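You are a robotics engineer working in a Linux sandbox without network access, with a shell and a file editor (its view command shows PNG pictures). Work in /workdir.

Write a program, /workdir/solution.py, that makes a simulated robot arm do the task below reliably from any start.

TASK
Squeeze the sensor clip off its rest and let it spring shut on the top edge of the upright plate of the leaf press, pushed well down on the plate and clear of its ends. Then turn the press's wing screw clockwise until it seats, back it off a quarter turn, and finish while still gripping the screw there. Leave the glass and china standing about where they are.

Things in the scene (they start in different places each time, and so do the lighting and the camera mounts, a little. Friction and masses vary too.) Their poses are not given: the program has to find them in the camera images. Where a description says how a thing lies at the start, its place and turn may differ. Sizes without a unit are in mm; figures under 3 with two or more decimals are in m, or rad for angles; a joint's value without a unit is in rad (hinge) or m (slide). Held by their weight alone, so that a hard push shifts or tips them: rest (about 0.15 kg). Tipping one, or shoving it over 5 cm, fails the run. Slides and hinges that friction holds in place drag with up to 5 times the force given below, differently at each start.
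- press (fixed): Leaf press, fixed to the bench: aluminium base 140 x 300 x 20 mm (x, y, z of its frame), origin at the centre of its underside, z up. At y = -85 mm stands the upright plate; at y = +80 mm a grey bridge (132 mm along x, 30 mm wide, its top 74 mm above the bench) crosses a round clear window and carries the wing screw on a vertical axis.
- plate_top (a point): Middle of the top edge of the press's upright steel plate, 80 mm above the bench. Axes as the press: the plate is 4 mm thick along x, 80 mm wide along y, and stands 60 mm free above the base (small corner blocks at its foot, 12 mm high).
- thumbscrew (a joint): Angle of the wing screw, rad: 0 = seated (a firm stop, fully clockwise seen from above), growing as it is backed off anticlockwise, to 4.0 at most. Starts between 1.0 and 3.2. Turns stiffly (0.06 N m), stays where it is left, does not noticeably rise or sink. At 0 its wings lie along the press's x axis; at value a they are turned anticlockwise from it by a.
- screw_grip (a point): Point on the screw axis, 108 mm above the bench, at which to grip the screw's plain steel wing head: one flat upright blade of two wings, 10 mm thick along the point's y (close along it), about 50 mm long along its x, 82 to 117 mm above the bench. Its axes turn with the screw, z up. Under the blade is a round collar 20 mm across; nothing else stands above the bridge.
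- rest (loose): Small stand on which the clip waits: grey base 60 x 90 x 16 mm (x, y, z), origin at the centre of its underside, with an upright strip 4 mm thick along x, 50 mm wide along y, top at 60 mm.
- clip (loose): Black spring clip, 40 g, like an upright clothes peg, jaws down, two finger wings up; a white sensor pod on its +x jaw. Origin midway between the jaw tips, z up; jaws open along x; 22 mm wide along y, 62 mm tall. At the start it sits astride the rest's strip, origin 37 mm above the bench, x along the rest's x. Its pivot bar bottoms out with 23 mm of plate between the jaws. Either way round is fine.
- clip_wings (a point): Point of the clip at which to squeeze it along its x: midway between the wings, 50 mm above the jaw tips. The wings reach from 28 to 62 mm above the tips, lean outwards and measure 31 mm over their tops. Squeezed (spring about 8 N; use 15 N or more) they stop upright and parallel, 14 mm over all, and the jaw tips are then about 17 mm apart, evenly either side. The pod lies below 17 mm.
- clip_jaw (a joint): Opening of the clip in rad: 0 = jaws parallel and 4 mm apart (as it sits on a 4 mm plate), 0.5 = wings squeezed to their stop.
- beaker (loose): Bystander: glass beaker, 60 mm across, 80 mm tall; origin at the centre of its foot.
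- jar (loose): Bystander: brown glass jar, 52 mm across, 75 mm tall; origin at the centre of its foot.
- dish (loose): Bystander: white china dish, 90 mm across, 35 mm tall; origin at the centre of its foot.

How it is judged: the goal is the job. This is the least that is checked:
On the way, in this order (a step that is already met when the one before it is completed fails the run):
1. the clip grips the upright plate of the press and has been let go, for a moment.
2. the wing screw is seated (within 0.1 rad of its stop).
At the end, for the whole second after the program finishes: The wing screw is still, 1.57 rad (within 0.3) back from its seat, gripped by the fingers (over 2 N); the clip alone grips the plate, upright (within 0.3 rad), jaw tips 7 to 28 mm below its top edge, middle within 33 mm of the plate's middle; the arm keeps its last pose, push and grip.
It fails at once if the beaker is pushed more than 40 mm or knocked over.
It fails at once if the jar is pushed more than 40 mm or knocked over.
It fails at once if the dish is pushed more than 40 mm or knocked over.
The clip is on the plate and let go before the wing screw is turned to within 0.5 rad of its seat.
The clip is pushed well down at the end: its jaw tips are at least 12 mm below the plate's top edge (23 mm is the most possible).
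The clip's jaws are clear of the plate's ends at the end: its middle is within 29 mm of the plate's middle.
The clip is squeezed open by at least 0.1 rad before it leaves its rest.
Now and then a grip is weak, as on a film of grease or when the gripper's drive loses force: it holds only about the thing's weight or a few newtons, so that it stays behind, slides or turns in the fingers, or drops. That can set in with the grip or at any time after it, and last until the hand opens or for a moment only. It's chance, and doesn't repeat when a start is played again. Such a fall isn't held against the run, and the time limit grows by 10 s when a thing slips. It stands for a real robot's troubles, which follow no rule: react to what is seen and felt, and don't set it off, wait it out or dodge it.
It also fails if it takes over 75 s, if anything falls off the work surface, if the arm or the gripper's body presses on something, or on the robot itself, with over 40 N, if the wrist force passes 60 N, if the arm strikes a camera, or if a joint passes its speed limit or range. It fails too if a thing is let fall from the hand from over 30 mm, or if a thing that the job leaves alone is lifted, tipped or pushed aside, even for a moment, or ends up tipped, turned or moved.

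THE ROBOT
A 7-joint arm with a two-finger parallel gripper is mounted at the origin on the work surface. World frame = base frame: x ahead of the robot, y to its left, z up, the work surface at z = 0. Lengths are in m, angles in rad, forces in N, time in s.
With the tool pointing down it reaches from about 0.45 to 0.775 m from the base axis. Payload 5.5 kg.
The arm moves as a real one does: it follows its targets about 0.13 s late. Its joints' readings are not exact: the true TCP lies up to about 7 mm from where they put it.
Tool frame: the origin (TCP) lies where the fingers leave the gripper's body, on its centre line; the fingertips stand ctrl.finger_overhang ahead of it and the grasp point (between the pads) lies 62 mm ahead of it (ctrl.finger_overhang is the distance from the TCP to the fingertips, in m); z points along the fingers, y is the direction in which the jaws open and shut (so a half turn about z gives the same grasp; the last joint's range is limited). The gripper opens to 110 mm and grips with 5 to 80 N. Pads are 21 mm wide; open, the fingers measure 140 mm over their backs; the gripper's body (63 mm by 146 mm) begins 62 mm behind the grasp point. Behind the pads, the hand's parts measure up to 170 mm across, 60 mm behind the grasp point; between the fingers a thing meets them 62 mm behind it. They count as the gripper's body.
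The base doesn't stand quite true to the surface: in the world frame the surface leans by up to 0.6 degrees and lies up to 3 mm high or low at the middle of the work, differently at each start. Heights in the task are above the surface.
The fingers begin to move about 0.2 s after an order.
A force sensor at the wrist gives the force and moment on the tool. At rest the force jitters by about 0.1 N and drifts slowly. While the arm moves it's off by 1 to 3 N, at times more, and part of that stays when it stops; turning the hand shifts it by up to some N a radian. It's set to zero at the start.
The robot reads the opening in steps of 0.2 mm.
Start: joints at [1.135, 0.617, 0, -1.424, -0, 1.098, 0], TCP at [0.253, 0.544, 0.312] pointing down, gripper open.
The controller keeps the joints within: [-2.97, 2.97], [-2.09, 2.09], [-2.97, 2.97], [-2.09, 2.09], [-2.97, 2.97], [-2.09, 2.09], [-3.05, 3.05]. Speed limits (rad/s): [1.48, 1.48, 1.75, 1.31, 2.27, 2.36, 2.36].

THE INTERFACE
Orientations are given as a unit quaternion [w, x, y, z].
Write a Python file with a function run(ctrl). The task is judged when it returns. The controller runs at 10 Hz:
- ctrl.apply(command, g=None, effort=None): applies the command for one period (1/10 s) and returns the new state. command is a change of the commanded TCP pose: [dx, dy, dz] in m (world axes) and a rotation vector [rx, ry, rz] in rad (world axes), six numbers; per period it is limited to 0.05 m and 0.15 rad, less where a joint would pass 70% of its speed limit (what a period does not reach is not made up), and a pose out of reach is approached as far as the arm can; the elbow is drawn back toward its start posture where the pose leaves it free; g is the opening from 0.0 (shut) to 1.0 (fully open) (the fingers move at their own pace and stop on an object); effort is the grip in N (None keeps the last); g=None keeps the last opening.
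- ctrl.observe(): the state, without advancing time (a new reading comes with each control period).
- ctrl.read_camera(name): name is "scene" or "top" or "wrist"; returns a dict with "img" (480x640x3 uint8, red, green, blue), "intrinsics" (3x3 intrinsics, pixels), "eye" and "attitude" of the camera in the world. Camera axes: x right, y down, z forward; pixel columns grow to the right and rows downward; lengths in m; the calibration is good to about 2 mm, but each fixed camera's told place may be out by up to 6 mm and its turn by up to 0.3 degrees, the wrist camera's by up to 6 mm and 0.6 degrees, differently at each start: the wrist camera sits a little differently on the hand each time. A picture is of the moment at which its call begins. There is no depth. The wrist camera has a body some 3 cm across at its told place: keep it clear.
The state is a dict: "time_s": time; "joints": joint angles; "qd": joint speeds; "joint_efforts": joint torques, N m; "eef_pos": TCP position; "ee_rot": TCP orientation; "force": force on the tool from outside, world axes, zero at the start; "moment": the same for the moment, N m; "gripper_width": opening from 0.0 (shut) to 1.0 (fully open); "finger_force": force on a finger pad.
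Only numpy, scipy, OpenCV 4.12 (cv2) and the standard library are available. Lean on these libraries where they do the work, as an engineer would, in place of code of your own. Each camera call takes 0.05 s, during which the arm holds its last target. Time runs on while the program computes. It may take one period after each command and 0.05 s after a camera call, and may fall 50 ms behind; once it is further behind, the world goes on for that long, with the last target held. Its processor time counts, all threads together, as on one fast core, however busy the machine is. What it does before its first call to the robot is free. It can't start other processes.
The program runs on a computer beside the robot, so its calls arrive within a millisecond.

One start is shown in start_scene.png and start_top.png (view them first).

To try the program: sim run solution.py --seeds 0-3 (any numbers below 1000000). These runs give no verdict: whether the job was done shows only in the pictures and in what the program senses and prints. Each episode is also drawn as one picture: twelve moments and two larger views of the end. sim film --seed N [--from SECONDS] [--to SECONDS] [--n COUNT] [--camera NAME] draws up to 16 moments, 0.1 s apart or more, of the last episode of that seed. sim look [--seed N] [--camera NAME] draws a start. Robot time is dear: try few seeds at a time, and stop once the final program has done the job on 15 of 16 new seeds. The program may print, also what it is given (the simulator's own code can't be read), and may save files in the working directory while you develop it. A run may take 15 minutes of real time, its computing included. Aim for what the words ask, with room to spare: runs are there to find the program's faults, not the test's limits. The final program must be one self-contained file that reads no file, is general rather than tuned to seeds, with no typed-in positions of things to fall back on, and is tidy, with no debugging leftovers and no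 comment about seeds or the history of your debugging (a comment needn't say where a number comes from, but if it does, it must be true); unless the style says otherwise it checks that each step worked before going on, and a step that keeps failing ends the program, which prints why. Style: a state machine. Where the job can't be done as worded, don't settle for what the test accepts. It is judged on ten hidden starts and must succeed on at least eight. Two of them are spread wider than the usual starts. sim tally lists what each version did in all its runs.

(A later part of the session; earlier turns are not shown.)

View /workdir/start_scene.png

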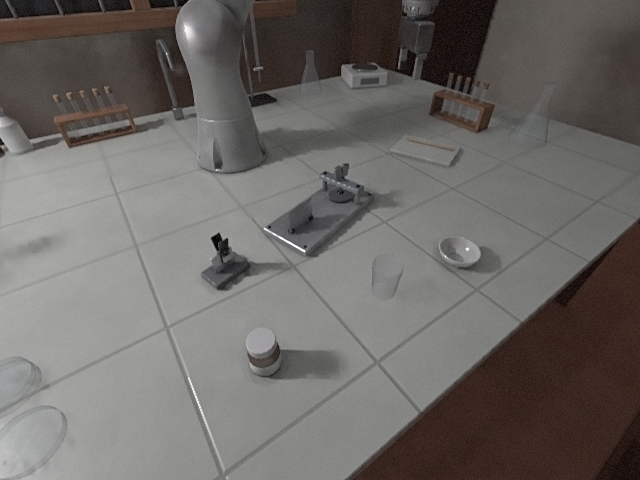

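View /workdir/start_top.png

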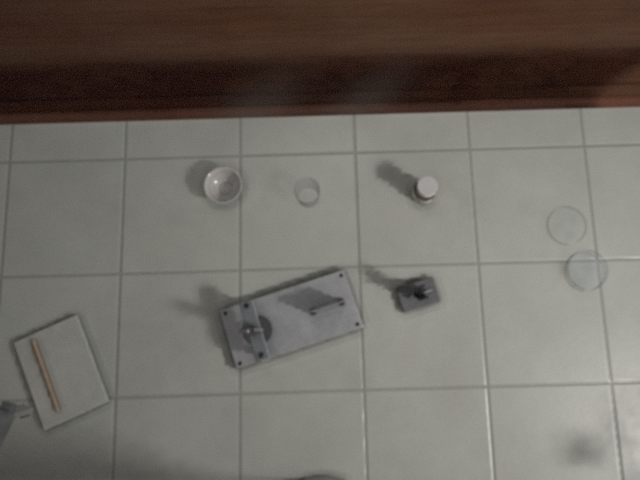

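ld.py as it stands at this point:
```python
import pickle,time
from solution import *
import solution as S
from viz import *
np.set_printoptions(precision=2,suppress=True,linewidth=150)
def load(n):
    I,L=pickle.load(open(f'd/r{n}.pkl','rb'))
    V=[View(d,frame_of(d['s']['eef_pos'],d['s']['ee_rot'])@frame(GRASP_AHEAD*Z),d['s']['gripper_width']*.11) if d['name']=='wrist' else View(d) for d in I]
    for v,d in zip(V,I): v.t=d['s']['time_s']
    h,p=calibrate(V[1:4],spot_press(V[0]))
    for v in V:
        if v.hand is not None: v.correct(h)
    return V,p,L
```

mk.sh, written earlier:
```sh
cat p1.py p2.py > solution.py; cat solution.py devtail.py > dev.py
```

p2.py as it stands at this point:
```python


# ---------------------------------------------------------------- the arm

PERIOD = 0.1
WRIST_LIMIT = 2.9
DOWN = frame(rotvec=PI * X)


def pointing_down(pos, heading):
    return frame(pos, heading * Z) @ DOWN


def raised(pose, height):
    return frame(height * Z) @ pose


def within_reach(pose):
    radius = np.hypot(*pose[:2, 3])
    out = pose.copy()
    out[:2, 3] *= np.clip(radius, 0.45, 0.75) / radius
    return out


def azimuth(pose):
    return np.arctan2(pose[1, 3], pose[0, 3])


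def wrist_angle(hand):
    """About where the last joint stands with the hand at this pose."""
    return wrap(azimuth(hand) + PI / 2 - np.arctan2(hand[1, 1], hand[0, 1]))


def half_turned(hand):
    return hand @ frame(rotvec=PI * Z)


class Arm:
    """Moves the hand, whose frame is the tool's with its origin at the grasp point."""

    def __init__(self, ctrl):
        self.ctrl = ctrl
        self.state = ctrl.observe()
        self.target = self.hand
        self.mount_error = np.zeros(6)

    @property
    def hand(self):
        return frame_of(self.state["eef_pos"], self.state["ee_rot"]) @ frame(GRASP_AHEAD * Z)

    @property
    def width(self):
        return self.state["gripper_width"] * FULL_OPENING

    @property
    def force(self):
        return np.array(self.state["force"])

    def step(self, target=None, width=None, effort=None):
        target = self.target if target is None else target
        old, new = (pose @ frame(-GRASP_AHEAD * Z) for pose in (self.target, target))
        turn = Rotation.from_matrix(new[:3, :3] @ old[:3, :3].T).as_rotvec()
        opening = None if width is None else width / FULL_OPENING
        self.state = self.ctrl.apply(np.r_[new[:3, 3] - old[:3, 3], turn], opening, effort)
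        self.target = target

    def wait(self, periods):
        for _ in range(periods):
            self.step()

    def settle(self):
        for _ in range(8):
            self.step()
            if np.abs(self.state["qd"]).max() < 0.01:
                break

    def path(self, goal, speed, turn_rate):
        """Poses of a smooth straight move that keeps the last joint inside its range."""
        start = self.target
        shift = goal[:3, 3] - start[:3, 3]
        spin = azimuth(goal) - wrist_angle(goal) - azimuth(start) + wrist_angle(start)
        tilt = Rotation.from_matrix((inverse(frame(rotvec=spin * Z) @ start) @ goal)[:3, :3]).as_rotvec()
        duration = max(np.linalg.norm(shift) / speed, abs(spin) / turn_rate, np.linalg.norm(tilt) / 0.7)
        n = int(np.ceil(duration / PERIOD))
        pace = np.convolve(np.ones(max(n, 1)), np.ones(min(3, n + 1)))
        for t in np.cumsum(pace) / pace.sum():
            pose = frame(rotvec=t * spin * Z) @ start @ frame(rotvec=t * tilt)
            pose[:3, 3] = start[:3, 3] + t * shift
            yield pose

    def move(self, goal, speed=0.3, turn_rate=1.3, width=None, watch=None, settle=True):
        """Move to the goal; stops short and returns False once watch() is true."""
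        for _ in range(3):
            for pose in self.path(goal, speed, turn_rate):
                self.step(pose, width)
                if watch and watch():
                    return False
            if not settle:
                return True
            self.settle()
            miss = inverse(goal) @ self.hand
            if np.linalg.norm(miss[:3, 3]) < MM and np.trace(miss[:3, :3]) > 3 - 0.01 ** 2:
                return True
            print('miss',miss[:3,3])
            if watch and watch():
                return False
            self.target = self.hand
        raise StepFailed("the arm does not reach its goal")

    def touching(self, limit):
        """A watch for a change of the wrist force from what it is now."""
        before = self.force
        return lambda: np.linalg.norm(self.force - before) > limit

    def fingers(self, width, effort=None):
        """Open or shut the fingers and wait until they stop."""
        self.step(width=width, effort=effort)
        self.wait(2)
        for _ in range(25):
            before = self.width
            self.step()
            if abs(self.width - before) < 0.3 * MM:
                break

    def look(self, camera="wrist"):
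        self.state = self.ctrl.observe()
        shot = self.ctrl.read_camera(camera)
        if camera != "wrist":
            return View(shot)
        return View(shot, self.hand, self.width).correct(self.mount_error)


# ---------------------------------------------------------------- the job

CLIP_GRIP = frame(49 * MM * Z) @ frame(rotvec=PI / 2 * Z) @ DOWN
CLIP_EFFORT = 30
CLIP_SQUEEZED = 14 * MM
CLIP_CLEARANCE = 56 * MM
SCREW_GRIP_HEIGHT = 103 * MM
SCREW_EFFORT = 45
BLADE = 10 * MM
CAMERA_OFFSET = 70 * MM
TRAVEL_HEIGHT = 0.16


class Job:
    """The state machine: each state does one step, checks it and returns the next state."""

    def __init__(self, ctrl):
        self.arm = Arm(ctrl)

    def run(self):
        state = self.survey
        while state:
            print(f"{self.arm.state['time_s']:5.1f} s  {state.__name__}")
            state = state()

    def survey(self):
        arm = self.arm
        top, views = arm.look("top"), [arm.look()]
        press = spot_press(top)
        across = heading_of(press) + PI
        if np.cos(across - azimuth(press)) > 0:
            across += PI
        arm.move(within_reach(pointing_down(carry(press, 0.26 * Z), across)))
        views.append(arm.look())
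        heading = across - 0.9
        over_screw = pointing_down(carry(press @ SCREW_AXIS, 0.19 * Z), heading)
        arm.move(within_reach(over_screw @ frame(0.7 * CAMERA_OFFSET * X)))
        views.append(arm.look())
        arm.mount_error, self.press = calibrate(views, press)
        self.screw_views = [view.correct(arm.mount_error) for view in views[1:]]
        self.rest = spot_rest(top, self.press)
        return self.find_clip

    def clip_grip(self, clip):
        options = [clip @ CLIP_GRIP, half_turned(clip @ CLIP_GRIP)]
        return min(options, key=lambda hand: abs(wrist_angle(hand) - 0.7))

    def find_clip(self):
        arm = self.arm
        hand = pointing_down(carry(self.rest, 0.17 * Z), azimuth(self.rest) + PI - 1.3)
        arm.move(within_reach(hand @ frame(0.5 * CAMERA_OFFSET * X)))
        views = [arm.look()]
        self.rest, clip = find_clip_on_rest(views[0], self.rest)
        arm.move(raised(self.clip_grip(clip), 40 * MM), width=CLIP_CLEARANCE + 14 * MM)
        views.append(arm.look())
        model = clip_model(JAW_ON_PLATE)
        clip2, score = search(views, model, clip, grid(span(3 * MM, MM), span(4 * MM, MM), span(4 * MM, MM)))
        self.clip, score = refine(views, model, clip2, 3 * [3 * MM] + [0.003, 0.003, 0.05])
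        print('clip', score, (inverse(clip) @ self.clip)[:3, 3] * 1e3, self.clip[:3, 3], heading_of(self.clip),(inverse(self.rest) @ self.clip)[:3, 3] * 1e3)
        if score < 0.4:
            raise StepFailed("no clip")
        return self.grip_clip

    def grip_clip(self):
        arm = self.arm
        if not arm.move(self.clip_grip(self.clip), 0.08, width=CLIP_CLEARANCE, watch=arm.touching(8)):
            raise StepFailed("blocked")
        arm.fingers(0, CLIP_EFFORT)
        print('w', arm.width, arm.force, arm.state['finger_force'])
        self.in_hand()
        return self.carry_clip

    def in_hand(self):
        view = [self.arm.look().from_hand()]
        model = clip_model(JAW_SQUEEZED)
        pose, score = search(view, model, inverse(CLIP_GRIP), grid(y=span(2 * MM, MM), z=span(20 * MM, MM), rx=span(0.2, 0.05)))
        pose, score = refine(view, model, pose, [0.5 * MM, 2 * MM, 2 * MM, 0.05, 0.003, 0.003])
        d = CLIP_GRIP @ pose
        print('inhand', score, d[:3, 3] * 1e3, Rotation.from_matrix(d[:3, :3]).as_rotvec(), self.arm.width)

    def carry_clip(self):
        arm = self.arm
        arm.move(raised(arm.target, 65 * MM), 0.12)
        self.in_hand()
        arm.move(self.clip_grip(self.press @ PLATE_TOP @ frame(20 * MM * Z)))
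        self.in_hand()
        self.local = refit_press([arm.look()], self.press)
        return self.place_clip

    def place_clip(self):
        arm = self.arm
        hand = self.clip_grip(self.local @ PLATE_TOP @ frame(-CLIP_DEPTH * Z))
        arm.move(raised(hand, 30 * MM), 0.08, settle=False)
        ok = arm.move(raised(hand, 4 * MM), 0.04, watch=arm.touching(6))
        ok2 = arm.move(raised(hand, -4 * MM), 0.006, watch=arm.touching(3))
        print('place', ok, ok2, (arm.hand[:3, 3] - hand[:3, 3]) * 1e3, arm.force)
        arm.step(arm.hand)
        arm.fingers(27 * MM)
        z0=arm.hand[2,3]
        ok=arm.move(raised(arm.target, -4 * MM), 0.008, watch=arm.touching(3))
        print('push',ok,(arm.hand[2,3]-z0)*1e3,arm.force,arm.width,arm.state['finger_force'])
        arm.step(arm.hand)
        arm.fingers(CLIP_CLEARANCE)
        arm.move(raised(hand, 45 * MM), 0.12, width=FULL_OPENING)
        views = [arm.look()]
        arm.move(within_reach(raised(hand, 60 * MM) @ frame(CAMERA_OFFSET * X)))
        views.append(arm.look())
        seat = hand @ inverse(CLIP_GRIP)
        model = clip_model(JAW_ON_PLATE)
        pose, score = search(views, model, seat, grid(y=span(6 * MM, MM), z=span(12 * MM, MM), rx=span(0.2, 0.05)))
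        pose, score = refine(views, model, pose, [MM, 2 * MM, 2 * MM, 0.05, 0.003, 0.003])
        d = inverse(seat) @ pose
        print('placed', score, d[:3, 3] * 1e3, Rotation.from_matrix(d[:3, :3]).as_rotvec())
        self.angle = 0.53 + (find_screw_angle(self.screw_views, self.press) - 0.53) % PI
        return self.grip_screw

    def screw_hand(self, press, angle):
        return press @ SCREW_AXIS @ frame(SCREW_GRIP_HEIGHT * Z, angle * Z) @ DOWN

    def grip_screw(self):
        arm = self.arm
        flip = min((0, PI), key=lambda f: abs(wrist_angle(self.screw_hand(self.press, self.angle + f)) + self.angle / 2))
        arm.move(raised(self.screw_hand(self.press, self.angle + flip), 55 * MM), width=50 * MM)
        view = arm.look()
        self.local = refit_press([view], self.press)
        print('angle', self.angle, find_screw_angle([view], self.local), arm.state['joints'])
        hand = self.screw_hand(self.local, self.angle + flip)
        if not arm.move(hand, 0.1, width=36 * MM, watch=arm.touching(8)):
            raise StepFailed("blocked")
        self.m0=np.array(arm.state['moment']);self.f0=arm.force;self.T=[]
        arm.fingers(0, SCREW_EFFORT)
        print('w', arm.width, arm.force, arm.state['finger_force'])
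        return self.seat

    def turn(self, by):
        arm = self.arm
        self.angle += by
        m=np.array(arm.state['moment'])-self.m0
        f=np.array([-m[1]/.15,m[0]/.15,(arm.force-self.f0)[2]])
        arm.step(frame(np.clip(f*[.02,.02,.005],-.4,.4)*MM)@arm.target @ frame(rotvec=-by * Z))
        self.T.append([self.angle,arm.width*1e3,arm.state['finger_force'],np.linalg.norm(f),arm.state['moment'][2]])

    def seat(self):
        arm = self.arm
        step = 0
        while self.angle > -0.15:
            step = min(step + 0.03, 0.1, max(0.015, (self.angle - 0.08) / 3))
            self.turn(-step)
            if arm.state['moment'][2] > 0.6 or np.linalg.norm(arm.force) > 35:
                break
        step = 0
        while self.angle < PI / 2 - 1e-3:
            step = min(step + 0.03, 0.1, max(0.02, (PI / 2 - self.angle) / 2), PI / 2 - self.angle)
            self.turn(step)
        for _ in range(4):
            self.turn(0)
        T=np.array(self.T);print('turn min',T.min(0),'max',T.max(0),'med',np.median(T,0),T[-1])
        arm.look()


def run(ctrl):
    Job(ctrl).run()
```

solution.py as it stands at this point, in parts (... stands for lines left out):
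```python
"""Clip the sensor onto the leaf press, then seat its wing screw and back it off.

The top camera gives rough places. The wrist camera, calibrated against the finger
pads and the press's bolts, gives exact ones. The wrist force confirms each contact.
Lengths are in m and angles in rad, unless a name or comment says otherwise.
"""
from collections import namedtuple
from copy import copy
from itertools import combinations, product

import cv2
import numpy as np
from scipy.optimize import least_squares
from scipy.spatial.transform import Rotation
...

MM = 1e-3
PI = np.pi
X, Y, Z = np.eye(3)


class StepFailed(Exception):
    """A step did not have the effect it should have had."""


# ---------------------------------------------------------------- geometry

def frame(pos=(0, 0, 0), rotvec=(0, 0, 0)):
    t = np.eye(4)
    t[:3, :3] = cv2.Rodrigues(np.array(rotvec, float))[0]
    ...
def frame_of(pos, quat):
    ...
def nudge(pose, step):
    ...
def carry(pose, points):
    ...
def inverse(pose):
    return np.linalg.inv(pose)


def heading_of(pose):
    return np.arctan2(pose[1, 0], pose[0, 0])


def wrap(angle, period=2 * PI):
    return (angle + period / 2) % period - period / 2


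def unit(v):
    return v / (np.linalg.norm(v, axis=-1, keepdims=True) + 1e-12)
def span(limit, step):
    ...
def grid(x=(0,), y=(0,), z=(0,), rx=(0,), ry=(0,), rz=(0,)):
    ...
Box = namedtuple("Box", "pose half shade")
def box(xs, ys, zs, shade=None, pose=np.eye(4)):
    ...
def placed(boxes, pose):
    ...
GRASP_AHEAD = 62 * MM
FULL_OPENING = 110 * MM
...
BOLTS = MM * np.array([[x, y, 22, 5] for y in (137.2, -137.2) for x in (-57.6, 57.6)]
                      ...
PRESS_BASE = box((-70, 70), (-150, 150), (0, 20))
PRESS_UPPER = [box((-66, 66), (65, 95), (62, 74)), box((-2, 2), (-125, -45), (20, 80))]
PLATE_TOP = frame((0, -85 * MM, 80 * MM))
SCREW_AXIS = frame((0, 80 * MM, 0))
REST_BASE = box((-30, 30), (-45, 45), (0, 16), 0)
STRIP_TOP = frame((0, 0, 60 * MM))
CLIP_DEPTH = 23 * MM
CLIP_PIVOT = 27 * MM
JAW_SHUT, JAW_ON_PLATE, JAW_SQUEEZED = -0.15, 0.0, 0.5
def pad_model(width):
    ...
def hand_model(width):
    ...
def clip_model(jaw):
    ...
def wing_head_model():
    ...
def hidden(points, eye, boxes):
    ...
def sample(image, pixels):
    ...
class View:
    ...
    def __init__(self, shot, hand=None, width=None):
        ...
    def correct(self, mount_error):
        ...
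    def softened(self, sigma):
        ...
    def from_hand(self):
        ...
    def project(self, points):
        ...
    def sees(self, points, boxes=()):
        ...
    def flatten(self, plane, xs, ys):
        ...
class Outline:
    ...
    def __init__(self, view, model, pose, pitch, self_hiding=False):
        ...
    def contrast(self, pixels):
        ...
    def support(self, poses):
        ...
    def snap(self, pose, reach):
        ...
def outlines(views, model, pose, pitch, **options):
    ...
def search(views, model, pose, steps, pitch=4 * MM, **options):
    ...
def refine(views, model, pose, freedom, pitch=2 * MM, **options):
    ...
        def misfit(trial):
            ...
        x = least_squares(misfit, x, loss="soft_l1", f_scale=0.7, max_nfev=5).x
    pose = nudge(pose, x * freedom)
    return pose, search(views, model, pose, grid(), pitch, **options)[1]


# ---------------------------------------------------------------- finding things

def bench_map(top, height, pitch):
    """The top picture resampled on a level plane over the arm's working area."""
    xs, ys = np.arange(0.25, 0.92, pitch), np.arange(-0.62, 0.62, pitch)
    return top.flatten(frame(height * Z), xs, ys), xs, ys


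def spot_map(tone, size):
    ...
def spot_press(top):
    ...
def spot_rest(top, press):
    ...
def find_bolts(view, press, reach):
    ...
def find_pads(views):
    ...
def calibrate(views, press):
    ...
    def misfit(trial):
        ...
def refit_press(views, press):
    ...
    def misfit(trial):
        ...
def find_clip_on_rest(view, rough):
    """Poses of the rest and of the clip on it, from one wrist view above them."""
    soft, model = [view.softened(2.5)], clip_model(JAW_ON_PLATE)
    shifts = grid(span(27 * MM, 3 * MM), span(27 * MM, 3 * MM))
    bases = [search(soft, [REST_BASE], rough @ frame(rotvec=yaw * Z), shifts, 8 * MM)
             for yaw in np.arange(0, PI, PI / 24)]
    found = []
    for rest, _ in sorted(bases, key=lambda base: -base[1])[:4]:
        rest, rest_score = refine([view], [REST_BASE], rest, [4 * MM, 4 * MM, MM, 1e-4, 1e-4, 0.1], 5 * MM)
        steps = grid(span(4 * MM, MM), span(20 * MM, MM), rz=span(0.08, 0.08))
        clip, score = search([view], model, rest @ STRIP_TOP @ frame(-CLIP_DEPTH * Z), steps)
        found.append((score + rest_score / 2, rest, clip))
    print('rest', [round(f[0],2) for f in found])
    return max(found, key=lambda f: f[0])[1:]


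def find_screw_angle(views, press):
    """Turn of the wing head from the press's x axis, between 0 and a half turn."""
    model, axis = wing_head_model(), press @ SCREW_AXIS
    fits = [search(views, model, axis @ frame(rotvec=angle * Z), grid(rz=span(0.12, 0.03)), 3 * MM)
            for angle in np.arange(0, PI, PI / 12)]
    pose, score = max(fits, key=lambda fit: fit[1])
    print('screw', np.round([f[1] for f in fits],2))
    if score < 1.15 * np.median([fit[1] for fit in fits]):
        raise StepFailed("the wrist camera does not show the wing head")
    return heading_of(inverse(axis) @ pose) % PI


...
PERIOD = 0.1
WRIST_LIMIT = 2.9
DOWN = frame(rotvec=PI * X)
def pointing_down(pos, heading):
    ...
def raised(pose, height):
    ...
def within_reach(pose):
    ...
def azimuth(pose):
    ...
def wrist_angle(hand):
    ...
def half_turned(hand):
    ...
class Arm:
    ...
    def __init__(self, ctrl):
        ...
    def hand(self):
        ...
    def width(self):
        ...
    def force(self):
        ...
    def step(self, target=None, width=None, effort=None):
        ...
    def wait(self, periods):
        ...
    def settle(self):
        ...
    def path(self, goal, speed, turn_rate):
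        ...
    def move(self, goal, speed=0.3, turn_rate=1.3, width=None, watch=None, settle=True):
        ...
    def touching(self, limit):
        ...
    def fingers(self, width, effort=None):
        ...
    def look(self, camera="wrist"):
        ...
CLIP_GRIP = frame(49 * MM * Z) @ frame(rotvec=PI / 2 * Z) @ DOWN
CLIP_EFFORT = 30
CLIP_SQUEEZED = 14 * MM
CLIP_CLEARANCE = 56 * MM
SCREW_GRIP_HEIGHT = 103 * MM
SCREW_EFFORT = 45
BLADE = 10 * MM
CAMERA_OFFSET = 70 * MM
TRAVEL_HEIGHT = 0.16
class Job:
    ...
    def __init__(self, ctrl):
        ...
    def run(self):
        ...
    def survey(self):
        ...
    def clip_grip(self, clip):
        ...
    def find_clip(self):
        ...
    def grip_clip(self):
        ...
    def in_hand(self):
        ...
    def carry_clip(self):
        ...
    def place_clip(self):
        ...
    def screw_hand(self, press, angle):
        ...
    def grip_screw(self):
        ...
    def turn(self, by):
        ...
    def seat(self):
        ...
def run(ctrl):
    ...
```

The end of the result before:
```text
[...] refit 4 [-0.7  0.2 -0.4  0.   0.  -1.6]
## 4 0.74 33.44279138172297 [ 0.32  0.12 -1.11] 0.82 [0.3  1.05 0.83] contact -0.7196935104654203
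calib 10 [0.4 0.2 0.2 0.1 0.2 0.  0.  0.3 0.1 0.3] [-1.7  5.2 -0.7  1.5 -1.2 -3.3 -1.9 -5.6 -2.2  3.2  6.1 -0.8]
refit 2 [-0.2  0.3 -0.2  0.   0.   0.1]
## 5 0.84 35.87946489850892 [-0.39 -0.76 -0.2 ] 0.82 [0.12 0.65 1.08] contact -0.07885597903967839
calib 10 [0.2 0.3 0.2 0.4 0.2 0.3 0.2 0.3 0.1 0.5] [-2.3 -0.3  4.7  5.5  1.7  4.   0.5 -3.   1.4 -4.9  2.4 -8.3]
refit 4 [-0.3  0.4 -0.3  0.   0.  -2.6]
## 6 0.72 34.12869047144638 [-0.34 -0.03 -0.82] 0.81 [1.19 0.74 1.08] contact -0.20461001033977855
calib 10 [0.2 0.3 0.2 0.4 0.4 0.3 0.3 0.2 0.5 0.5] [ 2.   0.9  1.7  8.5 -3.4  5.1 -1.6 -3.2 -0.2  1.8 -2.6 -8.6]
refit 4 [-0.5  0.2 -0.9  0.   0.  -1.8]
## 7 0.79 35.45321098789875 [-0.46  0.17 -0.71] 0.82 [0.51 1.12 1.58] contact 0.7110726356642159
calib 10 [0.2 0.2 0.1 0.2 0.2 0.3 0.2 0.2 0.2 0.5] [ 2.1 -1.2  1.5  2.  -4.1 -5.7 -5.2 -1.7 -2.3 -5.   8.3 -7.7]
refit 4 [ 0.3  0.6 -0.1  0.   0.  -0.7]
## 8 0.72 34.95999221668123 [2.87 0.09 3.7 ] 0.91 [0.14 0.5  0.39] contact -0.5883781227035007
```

```bash
cd /workdir; cat > t9.py <<'E'
from ld import *
A=pickle.load(open('d/A.pkl','rb'))
m=clip_model(.5);I=[]
for V,*_ in A:
  for i in (6,7,8):
    v=[V[i].from_hand()];n=inverse(CLIP_GRIP);piv=frame(.049*Z)
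    mm=placed(m,inverse(piv))
    out=[]
    for rx in span(.6,.05):
        out.append(search(v,mm,n@piv@frame(rotvec=rx*X),grid(x=span(.0005,.0005),y=span(.002,.001),z=np.arange(-22,8,1)*MM),.002))
    p,s=max(out,key=lambda o:o[1]);d=inverse(n@piv)@p
    s0=search(v,mm,n@piv,grid(x=span(.0005,.0005),y=span(.001,.001),z=span(.002,.001)),.002)[1]
    print(round(s,2),round(s0,2),d[:3,3]*1e3,round(np.arctan2(d[2,1],d[1,1]),2))
    I.append(overlay(S,v[0],mm,p,r=100,f=2,centre=(0,0,-.005)))
tile(I[::2][:12],4)
E
python3 t9.py
```

View /workdir/m.png

```text
0.79 0.79 [0. 0. 0.] 0.0
0.77 0.77 [ 0.  2. -3.] 0.0
0.76 0.74 [ 0.  2. -3.] 0.0
0.68 0.67 [-0.5  -0.47 -1.34] 0.45
0.73 0.63 [  0.5    7.36 -17.54] 0.45
0.76 0.75 [ 0.  2. -3.] 0.0
0.61 0.6 [ 0.  2. -3.] 0.0
0.66 0.6 [-0.    1.1  -1.95] 0.05
0.67 0.65 [ 0.  2. -3.] 0.0
0.66 0.63 [ 0.  2. -3.] 0.0
0.71 0.67 [ 0.  2. -3.] 0.0
0.76 0.75 [ 0.  2. -3.] 0.0
0.8 0.78 [-0.  2. -2.] 0.0
0.76 0.75 [-0.  2. -2.] 0.0
0.77 0.77 [ 0.  2. -3.] 0.0
0.74 0.74 [0. 0. 0.] 0.0
0.73 0.73 [ 0.  1. -2.] 0.0
0.7 0.7 [ 0.  2. -3.] 0.0
0.68 0.68 [-0.5  1.  -1. ] 0.0
0.76 0.74 [-0.5  -2.15  2.9 ] 0.05
0.78 0.73 [ 0.  2. -3.] 0.0
0.7 0.69 [ 0.  2. -3.] 0.0
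0.73 0.7 [ 0.  2. -3.] 0.0
0.72 0.69 [ 0.  2. -3.] 0.0
0.68 0.63 [-0.  2.  1.] 0.0
0.77 0.69 [-0.  2.  1.] 0.0
0.84 0.84 [-0.  1.  2.] 0.0
```

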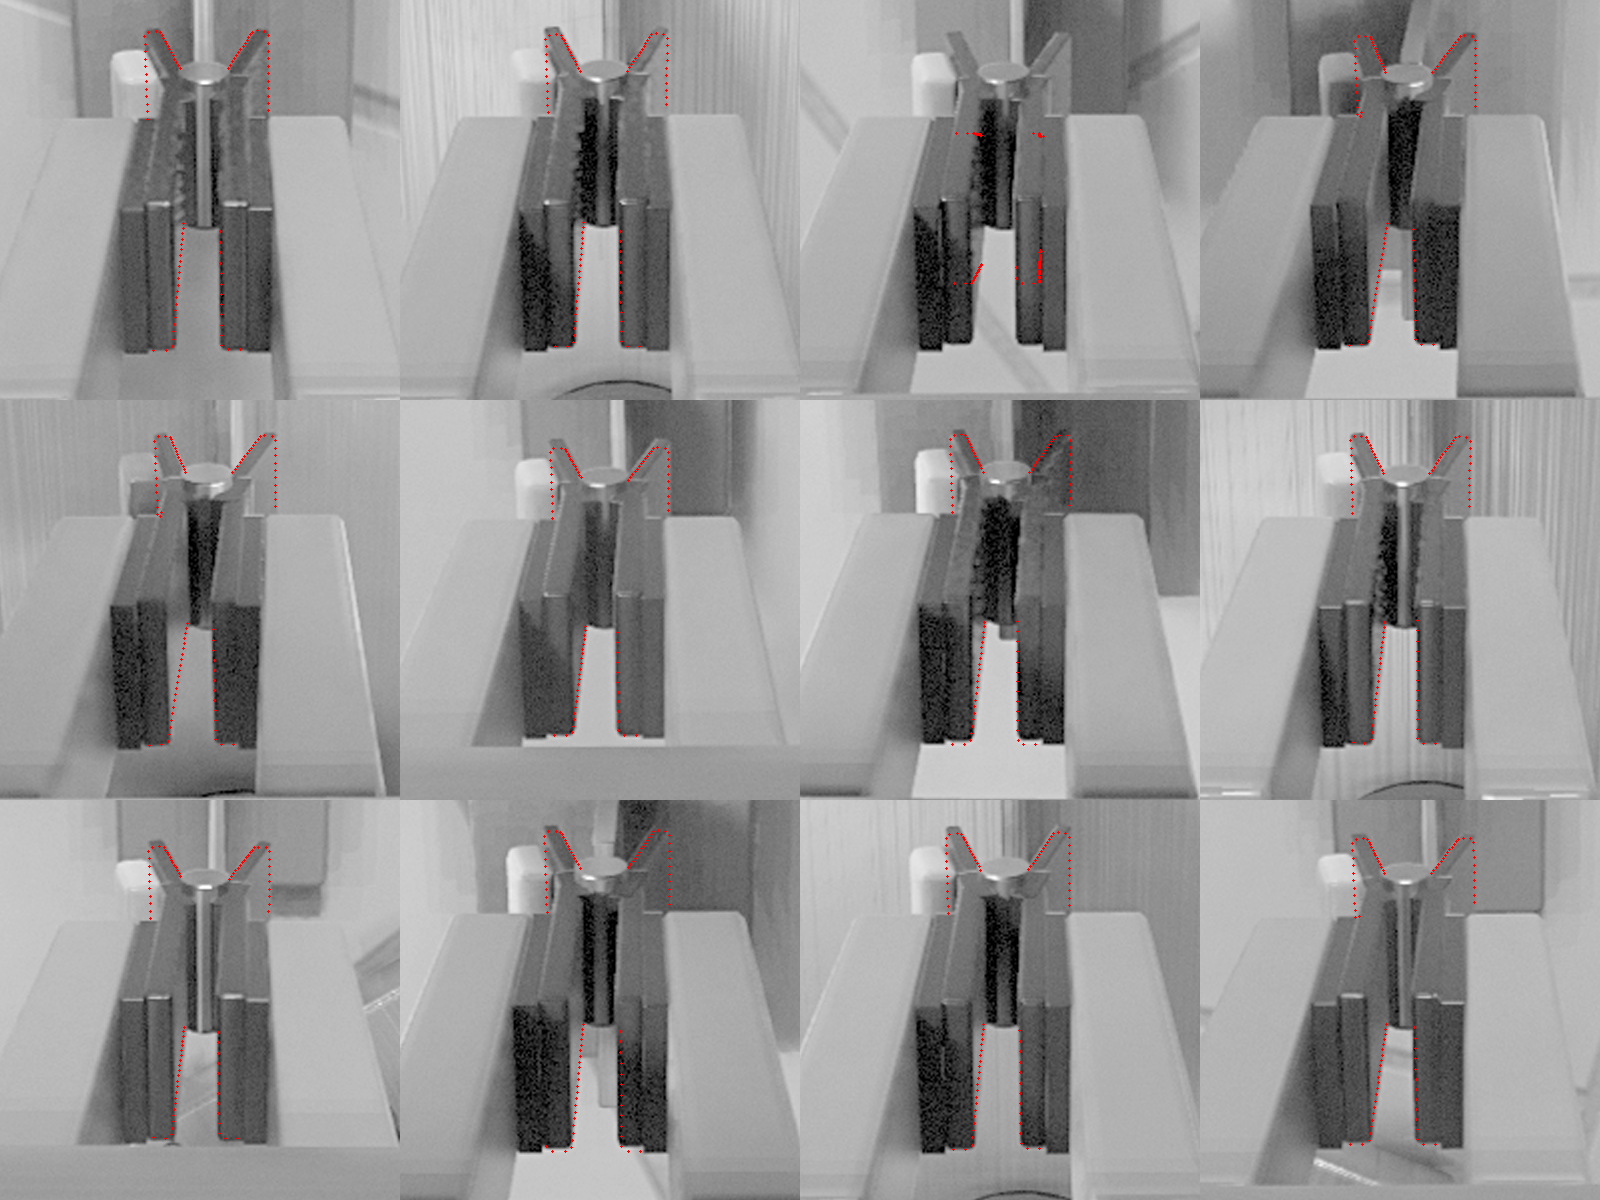

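```bash
cd /workdir; python3 - <<'E'
import re
s=open('p1.py').read()
s=re.sub(r"^ *print\(.*\n","",s,flags=re.M)
s=s.replace("from collections import namedtuple","from collections import Counter, namedtuple")
s=s.replace('''    """A step did not have the effect it should have had."""
''','''    """A step did not have its effect; `then` may name the state that deals with that."""

    def __init__(self, why, then=None):
        super().__init__(why)
        self.then = then
''')
s=s.replace("steps = grid(span(4 * MM, MM), span(20 * MM, MM), rz=span(0.08, 0.08))","steps = grid(span(6 * MM, MM), span(20 * MM, MM), rz=span(0.14, 0.07))")
s=s.replace('''def find_screw_angle(''','''def fit_clip_astride(views, guess):
    """Pose of a clip near the guess, which may be raised, leaning or shifted on its plate."""
    model, soft = clip_model(JAW_ON_PLATE), [view.softened(1.5) for view in views]
    wings = frame(50 * MM * Z)
    steps = grid(span(3 * MM, 1.5 * MM), span(14 * MM, 2 * MM), np.arange(-6, 23, 2) * MM)
    fits = []
    for lean in (0, 0.2, -0.2, 0.4, -0.4):
        pose = guess @ wings @ frame(rotvec=lean * X) @ inverse(wings)
        pose, _ = search(soft, model, pose, steps, 6 * MM)
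        pose, _ = search(soft, model, pose, grid(span(2 * MM, MM), span(2 * MM, MM), span(2 * MM, MM),
                                                 rz=span(0.12, 0.06)))
        pose, score = refine(views, model, pose, 3 * [3 * MM] + [0.05, 0.005, 0.05])
        fits.append((score - 0.1 * abs(lean), pose))
        if score > CLEAR_MATCH:
            break
    return max(fits, key=lambda fit: fit[0])[::-1]


def fit_clip_in_hand(view, held):
    """Pose of the squeezed clip in the hand, given where it was: it may slide down or swing."""
    views, model = [view.from_hand()], clip_model(JAW_SQUEEZED)
    slides = grid(span(0.5 * MM, 0.5 * MM), z=np.arange(-22, 9) * MM)
    fits = []
    for swing in span(0.35, 0.07):
        pose, score = search(views, model, frame(rotvec=swing * Y) @ held, slides, 2 * MM)
        fits.append((score - 0.4 * abs(swing), pose))
    score, pose = max(fits, key=lambda fit: fit[0])
    unmoved = grid(span(0.5 * MM, 0.5 * MM), span(MM, MM), span(2 * MM, MM))
    print('inhand',score,search(views, model, held, unmoved, 2 * MM)[1],(inverse(held)@pose)[:3,3]*1e3,lean_of(inverse(held)@pose))
    return pose if score > search(views, model, held, unmoved, 2 * MM)[1] + 0.06 else held


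def find_screw_angle(''')
s=s.replace('''def wrap(angle''','''def lean_of(pose):
    return np.arccos(np.clip(pose[2, 2], -1, 1))


def wrap(angle''')
s=s.replace('''def bench_map(''','''FAIR_MATCH, CLEAR_MATCH = 0.55, 0.7     # shares of a model's outline seen in the pictures


def bench_map(''')
open('p1.py','w').write(s)
s=open('p2.py').read()
s=s[:s.index("# ---------------------------------------------------------------- the job")]
s=s.replace("            print('miss',miss[:3,3])\n","")
s=s.replace('''    def fingers(self''','''    def holds(self, width, effort):
        """Whether the fingers press firmly on something of this width."""
        return abs(self.width - width) < 1.5 * MM and self.state["finger_force"] > 0.6 * effort

    def rise(self, height):
        """Go straight up to the height, if the hand is below it."""
        self.target = self.hand
        if self.target[2, 3] < height - 2 * MM:
            self.move(raised(self.target, height - self.target[2, 3]), 0.15, settle=False)

    def fingers(self''')
s+='''# ---------------------------------------------------------------- the job

MAX_FAILURES = 4            # of one state, before the program gives up
CLEAR_HEIGHT = 0.155        # of the grasp point, with the fingertips above everything
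CAMERA_OFFSET = 70 * MM     # along the hand's x, puts the wrist camera where the hand was

CLIP_GRIP = frame(49 * MM * Z) @ frame(rotvec=PI / 2 * Z) @ DOWN
CLIP_EFFORT = 20
WINGS_SQUEEZED, WINGS_EASED, WINGS_FREE = 13.5 * MM, 26 * MM, 56 * MM

SCREW_GRIP_HEIGHT = 103 * MM
SCREW_EFFORT = 45
BLADE, BLADE_FREE = 10 * MM, 40 * MM
LEAST_SCREW_ANGLE = 0.53    # the half turn from here covers every start of the screw
SEAT_TORQUE = 0.3           # N m above the running torque
SENSOR_TO_GRASP = 0.15


def handiest(hands, wrist=0.7):
    """The hand pose that leaves the last joint nearest to the given angle."""
    return min(hands, key=lambda hand: abs(wrist_angle(hand) - wrist)
               + 10 * (abs(wrist_angle(hand)) > WRIST_LIMIT))


class Job:
    """The state machine: each state does one step, checks it and returns the next state."""

    def __init__(self, ctrl):
        self.arm = Arm(ctrl)
        self.home = self.arm.hand
        self.failures = Counter()
        self.press = self.rest = None
        self.locate_clip = self.find_clip   # the state that looks where the clip last was
        self.clip = None                    # its pose there
        self.pick = None                    # the hand's pose for taking it
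        self.held = None                    # its pose in the hand
        self.screw_views = []
        self.angle = None                   # of the screw, and of the hand when on it
        self.seat = None                    # the angle at which the stop was felt
        self.free_load = None               # wrist force and moment before gripping the screw

    def run(self):
        state = self.survey
        while state:
            name = state.__name__
            print(f"{self.arm.state['time_s']:5.1f} s  {name}")
            try:
                state = state()
            except StepFailed as failure:
                self.failures[name] += 1
                if self.failures[name] >= MAX_FAILURES:
                    print(f"Giving up, {name} keeps failing: {failure}")
                    return
                print(f"         {name} failed: {failure}")
                state = failure.then or state
        print("Done: the clip is on the plate and the screw is a quarter turn off its seat.")

    def other_way(self, name):
        """A turn of the hand that gives each new try of a state a new point of view."""
        return (0, 0.5, -0.5, 0.9)[self.failures[name]]

    def let_go(self, width):
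        if self.arm.width < width - 2 * MM:
            self.arm.step(self.arm.hand)
            self.arm.fingers(width)
        self.arm.rise(CLEAR_HEIGHT)

    # -- the scene

    def survey(self):
        """Find the press and the rest, and calibrate the wrist camera."""
        arm = self.arm
        if self.failures["survey"]:
            arm.move(self.home)
        top, views = arm.look("top"), [arm.look()]
        press = spot_press(top)
        above = pointing_down(carry(press, 0.26 * Z), heading_of(press) + self.other_way("survey") / 2)
        above = handiest([above, half_turned(above)], 0)
        arm.move(within_reach(above))
        views.append(arm.look())
        above = pointing_down(carry(press @ SCREW_AXIS, 0.19 * Z), heading_of(above) - 0.9)
        arm.move(within_reach(above @ frame(0.7 * CAMERA_OFFSET * X)))
        views.append(arm.look())
        arm.mount_error, self.press = calibrate(views, press)
        self.screw_views = [view.correct(arm.mount_error) for view in views[1:]]
        self.rest = spot_rest(top, self.press)
        return self.find_clip

    # -- the clip

    def squeezing(self):
        return self.arm.holds(WINGS_SQUEEZED, CLIP_EFFORT)

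    def check_squeeze(self):
        if self.arm.width < WINGS_SQUEEZED / 2:
            raise StepFailed("the clip has slipped out of the fingers", self.locate_clip)
        if not self.squeezing():
            raise StepFailed("the grip is too weak to keep the clip open", self.regrip_clip)

    def aim_at(self, clip):
        self.clip = clip
        self.pick = handiest([clip @ CLIP_GRIP, half_turned(clip @ CLIP_GRIP)])

    def find_clip(self):
        """Look at the clip on its rest, from above and from where the grip starts."""
        arm = self.arm
        self.let_go(WINGS_FREE)
        heading = azimuth(self.rest) + PI - 1.3 + self.other_way("find_clip")
        above = pointing_down(carry(self.rest, 0.17 * Z), heading)
        arm.move(within_reach(above @ frame(0.5 * CAMERA_OFFSET * X)), width=FULL_OPENING)
        views = [arm.look()]
        rest, clip = find_clip_on_rest(views[0], self.rest)
        self.aim_at(clip)
        arm.move(raised(self.pick, 45 * MM), width=70 * MM)
        views.append(arm.look())
        clip, score = fit_clip_astride(views, clip)
        print('clip', score, (inverse(self.clip) @ clip)[:3, 3] * 1e3, lean_of(clip), clip[:3,3])
        if score < FAIR_MATCH:
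            raise StepFailed("no clip is seen on the rest",
                             None if self.held is None else self.find_fallen_clip)
        self.rest = rest
        self.aim_at(clip)
        return self.grip_clip

    def grip_clip(self):
        arm = self.arm
        if not arm.move(self.pick, 0.08, width=WINGS_FREE, watch=arm.touching(8)):
            raise StepFailed("the fingers met something beside the clip", self.locate_clip)
        arm.fingers(0, CLIP_EFFORT)
        if not self.squeezing():
            raise StepFailed(f"the fingers stopped {arm.width / MM:.0f} mm apart", self.locate_clip)
        self.held = inverse(self.pick) @ self.clip
        return self.lift_clip

    def lift_clip(self):
        """Lift a little, see that the clip has come along, and lift it clear."""
        arm = self.arm
        start = arm.target
        arm.move(raised(start, 10 * MM), 0.08, watch=lambda: not self.squeezing())
        self.check_squeeze()
        held = fit_clip_in_hand(arm.look(), self.held)
        if np.linalg.norm((held - self.held)[:3, 3]) > 5 * MM:
            arm.move(raised(start, 4 * MM), 0.02, watch=arm.touching(4))
            raise StepFailed("the clip slides in the fingers", self.locate_clip)
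        clear = self.press[2, 3] + 0.1 - (arm.target @ self.held)[2, 3]
        arm.move(raised(arm.target, max(clear, 0)), 0.12, settle=False,
                 watch=lambda: not self.squeezing())
        self.check_squeeze()
        return self.carry_clip

    def regrip_clip(self):
        """Stand the clip on what is under it, with the fingers round it, and grip anew."""
        arm = self.arm
        arm.target = arm.hand
        drop = (arm.target @ self.held)[2, 3] - self.press[2, 3] - 35 * MM
        arm.move(raised(arm.target, -drop), 0.015, watch=arm.touching(2.5))
        arm.step(arm.hand)
        arm.fingers(max(arm.width, 36 * MM) + 6 * MM)
        arm.fingers(0, CLIP_EFFORT)
        self.check_squeeze()
        self.held = fit_clip_in_hand(arm.look(), self.held)
        return self.lift_clip

    def hand_at_plate(self, press, depth):
        """The hand's pose that puts the held clip's jaw tips this far below the plate's top."""
        seats = (press @ PLATE_TOP @ frame(-depth * Z, turn * Z) for turn in (0, PI))
        return handiest([seat @ inverse(self.held) for seat in seats], 1.2)

    def carry_clip(self):
        arm = self.arm
        goal = self.hand_at_plate(self.press, -20 * MM)
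        arm.move(goal, watch=lambda: arm.width < WINGS_SQUEEZED / 2)
        if arm.width < WINGS_SQUEEZED / 2:
            raise StepFailed("the clip has dropped on the way", self.find_fallen_clip)
        self.locate_clip = self.check_clip
        self.check_squeeze()
        return self.place_clip

    def place_clip(self):
        """Lower the open jaws over the plate, ease them nearly shut, push down, let go."""
        arm = self.arm
        view = arm.look()
        press = refit_press([view], self.press)
        self.held = fit_clip_in_hand(view, self.held)
        arm.move(self.hand_at_plate(press, -8 * MM), 0.08, settle=False)
        blocked = arm.touching(6)
        arm.move(self.hand_at_plate(press, 14 * MM), 0.035, watch=lambda: blocked() or not self.squeezing())
        depth = -(inverse(press @ PLATE_TOP) @ arm.hand @ self.held)[2, 3]
        if depth < 8 * MM:
            self.check_squeeze()
            arm.target = arm.hand
            arm.move(self.hand_at_plate(press, -20 * MM), 0.08)
            raise StepFailed("the jaws did not go over the plate")
        arm.step(arm.hand)
        arm.fingers(WINGS_EASED)
        ok=arm.move(self.hand_at_plate(press, CLIP_DEPTH + 6 * MM), 0.012, watch=arm.touching(4))
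        print('push',ok,depth,-(inverse(press @ PLATE_TOP) @ arm.hand @ self.held)[2, 3]*1e3)
        return self.check_clip

    def check_clip(self):
        """Let go and see from two sides that the clip sits well; if not, take it again."""
        arm = self.arm
        self.let_go(WINGS_FREE)
        self.aim_at(self.press @ PLATE_TOP @ frame(-CLIP_DEPTH * Z))
        above = raised(self.pick, 50 * MM)
        arm.move(above, width=FULL_OPENING)
        views = [arm.look()]
        arm.move(within_reach(raised(above, 15 * MM) @ frame(0.85 * CAMERA_OFFSET * X)))
        views.append(arm.look())
        plate = refit_press(views, self.press) @ PLATE_TOP
        clip, score = fit_clip_astride(views, plate @ frame(-CLIP_DEPTH * Z))
        if score < FAIR_MATCH:
            raise StepFailed("no clip is seen on the plate", self.find_fallen_clip)
        on_plate = inverse(plate) @ clip
        along, depth, lean = on_plate[1, 3], -on_plate[2, 3], lean_of(on_plate)
        print(f"         clip {depth / MM:.0f} mm deep, {along / MM:+.0f} mm along, leaning {lean:.2f} rad",score)
        if depth < 17 * MM or abs(along) > 20 * MM or lean > 0.15:
            self.aim_at(clip)
            arm.move(raised(self.pick, 40 * MM))
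            raise StepFailed("the clip does not sit well", self.grip_clip)
        return self.find_screw

    def find_fallen_clip(self):
        raise StepFailed("fallen")

    # -- the screw

    def hand_at_screw(self, press):
        """The grip on the blade that leaves the last joint most room for the turn to come."""
        hand = press @ SCREW_AXIS @ frame(SCREW_GRIP_HEIGHT * Z, self.angle * Z) @ DOWN
        goal = -0.2 if self.seat is None else self.seat + PI / 2
        return handiest([hand, half_turned(hand)], (goal - self.angle) / 2)

    def find_screw(self):
        arm = self.arm
        self.let_go(BLADE_FREE)
        if self.angle is None:
            seen = find_screw_angle(self.screw_views, self.press)
            self.angle = LEAST_SCREW_ANGLE + (seen - LEAST_SCREW_ANGLE) % PI
        above = raised(self.hand_at_screw(self.press), 55 * MM)
        arm.move(above, width=60 * MM)
        view = arm.look()
        self.press = refit_press([view], self.press)
        seen = find_screw_angle(self.screw_views + [view], self.press)
        self.angle += wrap(seen - self.angle, PI)
        hand = self.hand_at_screw(self.press)
        self.pick = handiest([hand, half_turned(hand)], wrist_angle(above))
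        return self.grip_screw

    def grip_screw(self):
        arm = self.arm
        self.screw_views = []
        if abs(wrist_angle(self.pick) - wrist_angle(arm.target)) > 0.15:
            arm.move(raised(self.pick, 55 * MM))
        if not arm.move(self.pick, 0.1, width=BLADE_FREE, watch=arm.touching(8)):
            raise StepFailed("the fingers met the wing head", self.find_screw)
        self.free_load = arm.force, np.array(arm.state["moment"])
        arm.fingers(0, SCREW_EFFORT)
        for _ in range(3):
            self.turn(0)
        return self.seat_screw if self.seat is None else self.back_off

    def turn(self, by):
        """Turn the gripped screw for one period, yielding to side loads; returns the torque."""
        arm = self.arm
        # Side loads are read from the moment, whose zero shifts less as the hand turns.
        moment = arm.state["moment"] - self.free_load[1]
        load = np.array([-moment[1] / SENSOR_TO_GRASP, moment[0] / SENSOR_TO_GRASP,
                         (arm.force - self.free_load[0])[2]])
        give = np.clip(load * [0.02, 0.02, 0.005], -0.4, 0.4) * MM
        arm.step(frame(give) @ arm.target @ frame(rotvec=-by * Z))
        self.angle += by
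        if not arm.holds(BLADE, SCREW_EFFORT):
            raise StepFailed("the grip on the screw is weak", self.find_screw)
        if np.linalg.norm(load) > 35:
            raise StepFailed("the hand is off the screw's axis", self.find_screw)
        if -np.sign(by) * arm.state["joints"][6] > WRIST_LIMIT:
            raise StepFailed("the last joint has no more room", self.find_screw)
        return moment[2]

    def hand_angle(self):
        """The screw's angle as the hand on it stands now, behind its target."""
        return self.angle + wrap(heading_of(inverse(self.press) @ self.arm.hand) - self.angle, PI)

    def seat_screw(self):
        """Turn clockwise, slowly near the expected stop, until the torque jumps."""
        running, step = [], 0
        while self.angle > -0.25:
            step = min(step + 0.03, 0.1, max(0.015, (self.angle - 0.05) / 3))
            self.turn(-step)
            torque = self.arm.state["moment"][2] - self.free_load[1][2]
            if torque > np.median(running[-10:] or [0.3]) + SEAT_TORQUE and self.hand_angle() < 0.1:
                self.seat = self.hand_angle()
                print(f"         seat felt at {self.seat:+.2f} rad, {torque:.2f} N m")
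                return self.back_off
            running.append(torque)
        self.angle += PI
        raise StepFailed("no stop here, so it lies half a turn further on")

    def back_off(self):
        step = 0
        while abs(left := self.seat + PI / 2 - self.angle) > 1e-3:
            step = min(step + 0.03, 0.1, max(0.02, abs(left) / 2), abs(left))
            self.turn(np.sign(left) * step)
        return self.hold_screw

    def hold_screw(self):
        for _ in range(4):
            self.turn(0)
        self.arm.wait(3)
        if not self.arm.holds(BLADE, SCREW_EFFORT):
            raise StepFailed("the grip on the screw is weak", self.find_screw)
        if abs(self.hand_angle() - self.seat - PI / 2) > 0.08:
            raise StepFailed("the hand fell short of the quarter turn", self.find_screw)
        return None


def run(ctrl):
    Job(ctrl).run()
'''
s=s.replace('''side loads; returns the torque."""''','''side loads."""''').replace("        return moment[2]\n","")
open('p2.py','w').write(s)
E
sh mk.sh; sim run dev.py --seeds 9-16 | grep -v 'drawn\|printed' | awk '/ s  [a-z_]+$/{printf "%s %s;",$1,$3;next}{print}'
```

```text
seed 9: stopped at 31.42 s: the force at the wrist passed 60 N (31.42 s, 0.87 s of it while the program computed)
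  peaks (forces smoothed over 0.04 s; joint_speed as a share of its limit): {'wrist_N': 64.55, 'joint_speed': 0.7}
0.0 survey;4.5 find_clip;    clip 0.7433433548128999 [0.31 0.08 1.26] 0.005251036852849993 [ 0.55 -0.16  0.04]
9.0 grip_clip;11.1 lift_clip;    inhand 0.5864139828193585 0.6159156192690071 [0. 0. 0.] 0.0
13.1 carry_clip;14.4 place_clip;    inhand 0.6384950026698616 0.6791078182879102 [0. 0. 1.] 0.0
    push False 0.013921976328533828 25.150835993116953
17.7 check_clip;             clip 20 mm deep, +1 mm along, leaning 0.01 rad 0.7706695154145653
20.2 find_screw;22.6 grip_screw;25.0 seat_screw;             seat_screw failed: the last joint has no more room
28.6 find_screw;    log 12
seed 10: ran (33.32 s, 0.88 s of it while the program computed)
  peaks (forces smoothed over 0.04 s; joint_speed as a share of its limit): {'wrist_N': 9.22, 'joint_speed': 0.65}
0.0 survey;5.0 find_clip;    clip 0.8659070646079859 [0.09 0.68 2.61] 0.01489602520599396 [ 0.53 -0.33  0.04]
9.8 grip_clip;11.3 lift_clip;    inhand 0.7038882363095249 0.7038882363095249 [0. 0. 0.] 0.0
12.7 carry_clip;14.5 place_clip;    inhand 0.694720705820955 0.6991520040605449 [-0.5  0.   1. ] 0.0
    push False 0.013917911466162648 25.201740518416
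17.8 check_clip;             clip 21 mm deep, +0 mm along, leaning 0.01 rad 0.8243599953035972
20.5 find_screw;24.1 grip_screw;26.5 seat_screw;             seat felt at -0.01 rad, 0.85 N m
29.3 back_off;31.3 hold_screw;    Done: the clip is on the plate and the screw is a quarter turn off its seat.
    log 9
seed 11: ran (34.24 s, 0.69 s of it while the program computed)
  peaks (forces smoothed over 0.04 s; joint_speed as a share of its limit): {'wrist_N': 9.76, 'joint_speed': 0.66}
0.0 survey;5.0 find_clip;    clip 0.7785860840731774 [ 1.32  0.5  -2.15] 0.018179182807325348 [ 0.56 -0.34  0.03]
9.4 grip_clip;11.5 lift_clip;    inhand 0.6077578527575744 0.6198944039550811 [0. 0. 0.] 0.0
13.5 carry_clip;14.9 place_clip;    inhand 0.683557245763561 0.7221946405531112 [0. 0. 0.] 0.0
    push False 0.01392099749006101 24.08050883958883
18.1 check_clip;             clip 20 mm deep, +1 mm along, leaning 0.01 rad 0.8241408679246919
20.7 find_screw;24.6 grip_screw;27.0 seat_screw;             seat felt at -0.02 rad, 0.95 N m
30.2 back_off;32.2 hold_screw;    Done: the clip is on the plate and the screw is a quarter turn off its seat.
    log 11
seed 12: ran (36.37 s, 1.12 s of it while the program computed)
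  peaks (forces smoothed over 0.04 s; joint_speed as a share of its limit): {'wrist_N': 14.95, 'joint_speed': 0.62}
0.0 survey;5.0 find_clip;    clip 0.749230041288973 [-0.66  0.65  2.78] 0.0044206777585519335 [ 0.43 -0.22  0.04]
9.6 grip_clip;11.8 lift_clip;    inhand 0.6344858747693486 0.6356361782157744 [0.5 0.  0. ] 0.0
13.8 carry_clip;15.2 place_clip;    inhand 0.6787384491968135 0.7137676273449474 [-0. -0.  1.] 0.0
    push False 0.013925215565351985 26.30151981591595
18.6 check_clip;             clip 22 mm deep, -1 mm along, leaning 0.01 rad 0.7977009756593237
21.1 find_screw;25.8 grip_screw;28.3 seat_screw;             seat felt at -0.02 rad, 0.85 N m
32.4 back_off;34.4 hold_screw;    Done: the clip is on the plate and the screw is a quarter turn off its seat.
    log 10
seed 13: ran (38.48 s, 1.03 s of it while the program computed)
  peaks (forces smoothed over 0.04 s; joint_speed as a share of its limit): {'wrist_N': 14.05, 'joint_speed': 0.62}
0.0 survey;4.7 find_clip;    clip 0.8016904046207728 [-0.72  0.68  3.14] 0.011298034012231426 [ 0.59 -0.34  0.03]
10.1 grip_clip;12.2 lift_clip;    inhand 0.6623640316956844 0.7072250432714651 [0. 0. 0.] 0.0
14.2 carry_clip;16.6 place_clip;    inhand 0.7907102639848811 0.7914185280718616 [0. 0. 0.] 0.0
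    push False 0.014005997204999482 25.15040409980105
20.5 check_clip;             clip 21 mm deep, +0 mm along, leaning 0.01 rad 0.8862038758150323
23.0 find_screw;27.8 grip_screw;30.3 seat_screw;             seat felt at -0.01 rad, 0.68 N m
34.5 back_off;36.5 hold_screw;    Done: the clip is on the plate and the screw is a quarter turn off its seat.
    log 14
seed 14: ran (35.07 s, 0.92 s of it while the program computed)
  peaks (forces smoothed over 0.04 s; joint_speed as a share of its limit): {'wrist_N': 14.91, 'joint_speed': 0.69}
0.0 survey;5.0 find_clip;    clip 0.7060165971273125 [ 0.54 -0.9   6.56] 0.007567949387700025 [ 0.41 -0.17  0.03]
8.7 grip_clip;10.2 lift_clip;    inhand 0.6563726225439988 0.6939412767616758 [ 0. -0.  0.] 0.0
11.7 carry_clip;14.8 place_clip;    inhand 0.6435995319956854 0.6561676743583975 [ 0. -0.  0.] 0.0
    push False 0.013996936984460188 26.193081149966858
18.8 check_clip;             clip 22 mm deep, -0 mm along, leaning 0.00 rad 0.7512561416935882
21.3 find_screw;25.3 grip_screw;27.8 seat_screw;             seat felt at -0.02 rad, 0.85 N m
31.1 back_off;33.1 hold_screw;    Done: the clip is on the plate and the screw is a quarter turn off its seat.
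    log 13
seed 15: ran (34.33 s, 0.68 s of it while the program computed)
  peaks (forces smoothed over 0.04 s; joint_speed as a share of its limit): {'wrist_N': 9.89, 'joint_speed': 0.62}
0.0 survey;4.5 find_clip;    clip 0.7466714687276479 [-0.73 -0.57 -5.64] 0.014313356956801816 [ 0.54 -0.35  0.03]
9.4 grip_clip;11.7 lift_clip;    inhand 0.6284250963386022 0.6284250963386022 [0.5 0.  0. ] 0.0
13.2 carry_clip;15.1 place_clip;    inhand 0.757136134011252 0.7682016584024072 [0. 0. 0.] 0.0
    push False 0.01391729282896529 25.19450201023429
18.5 check_clip;             clip 22 mm deep, -0 mm along, leaning 0.00 rad 0.8816660996725187
21.0 find_screw;24.9 grip_screw;27.3 seat_screw;             seat felt at -0.01 rad, 0.56 N m
30.3 back_off;32.3 hold_screw;    Done: the clip is on the plate and the screw is a quarter turn off its seat.
    log 15
seed 16: ran (34.62 s, 0.77 s of it while the program computed)
  peaks (forces smoothed over 0.04 s; joint_speed as a share of its limit): {'wrist_N': 10.22, 'joint_speed': 0.62}
0.0 survey;5.2 find_clip;    clip 0.8019719485135645 [-0.43  0.56  0.49] 0.010797897333017281 [ 0.42 -0.25  0.04]
9.6 grip_clip;11.7 lift_clip;    inhand 0.7163684711005074 0.750950245488634 [0. 0. 0.] 0.0
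13.1 carry_clip;14.8 place_clip;    inhand 0.6330115072230019 0.6920237831446204 [0. 0. 0.] 0.0
    push False 0.014009358971297042 25.17628157857759
18.7 check_clip;             clip 22 mm deep, +0 mm along, leaning 0.01 rad 0.8124152094950757
21.3 find_screw;25.2 grip_screw;27.6 seat_screw;             seat felt at -0.01 rad, 1.03 N m
30.6 back_off;32.6 hold_screw;    Done: the clip is on the plate and the screw is a quarter turn off its seat.
    log 16
8 run
```

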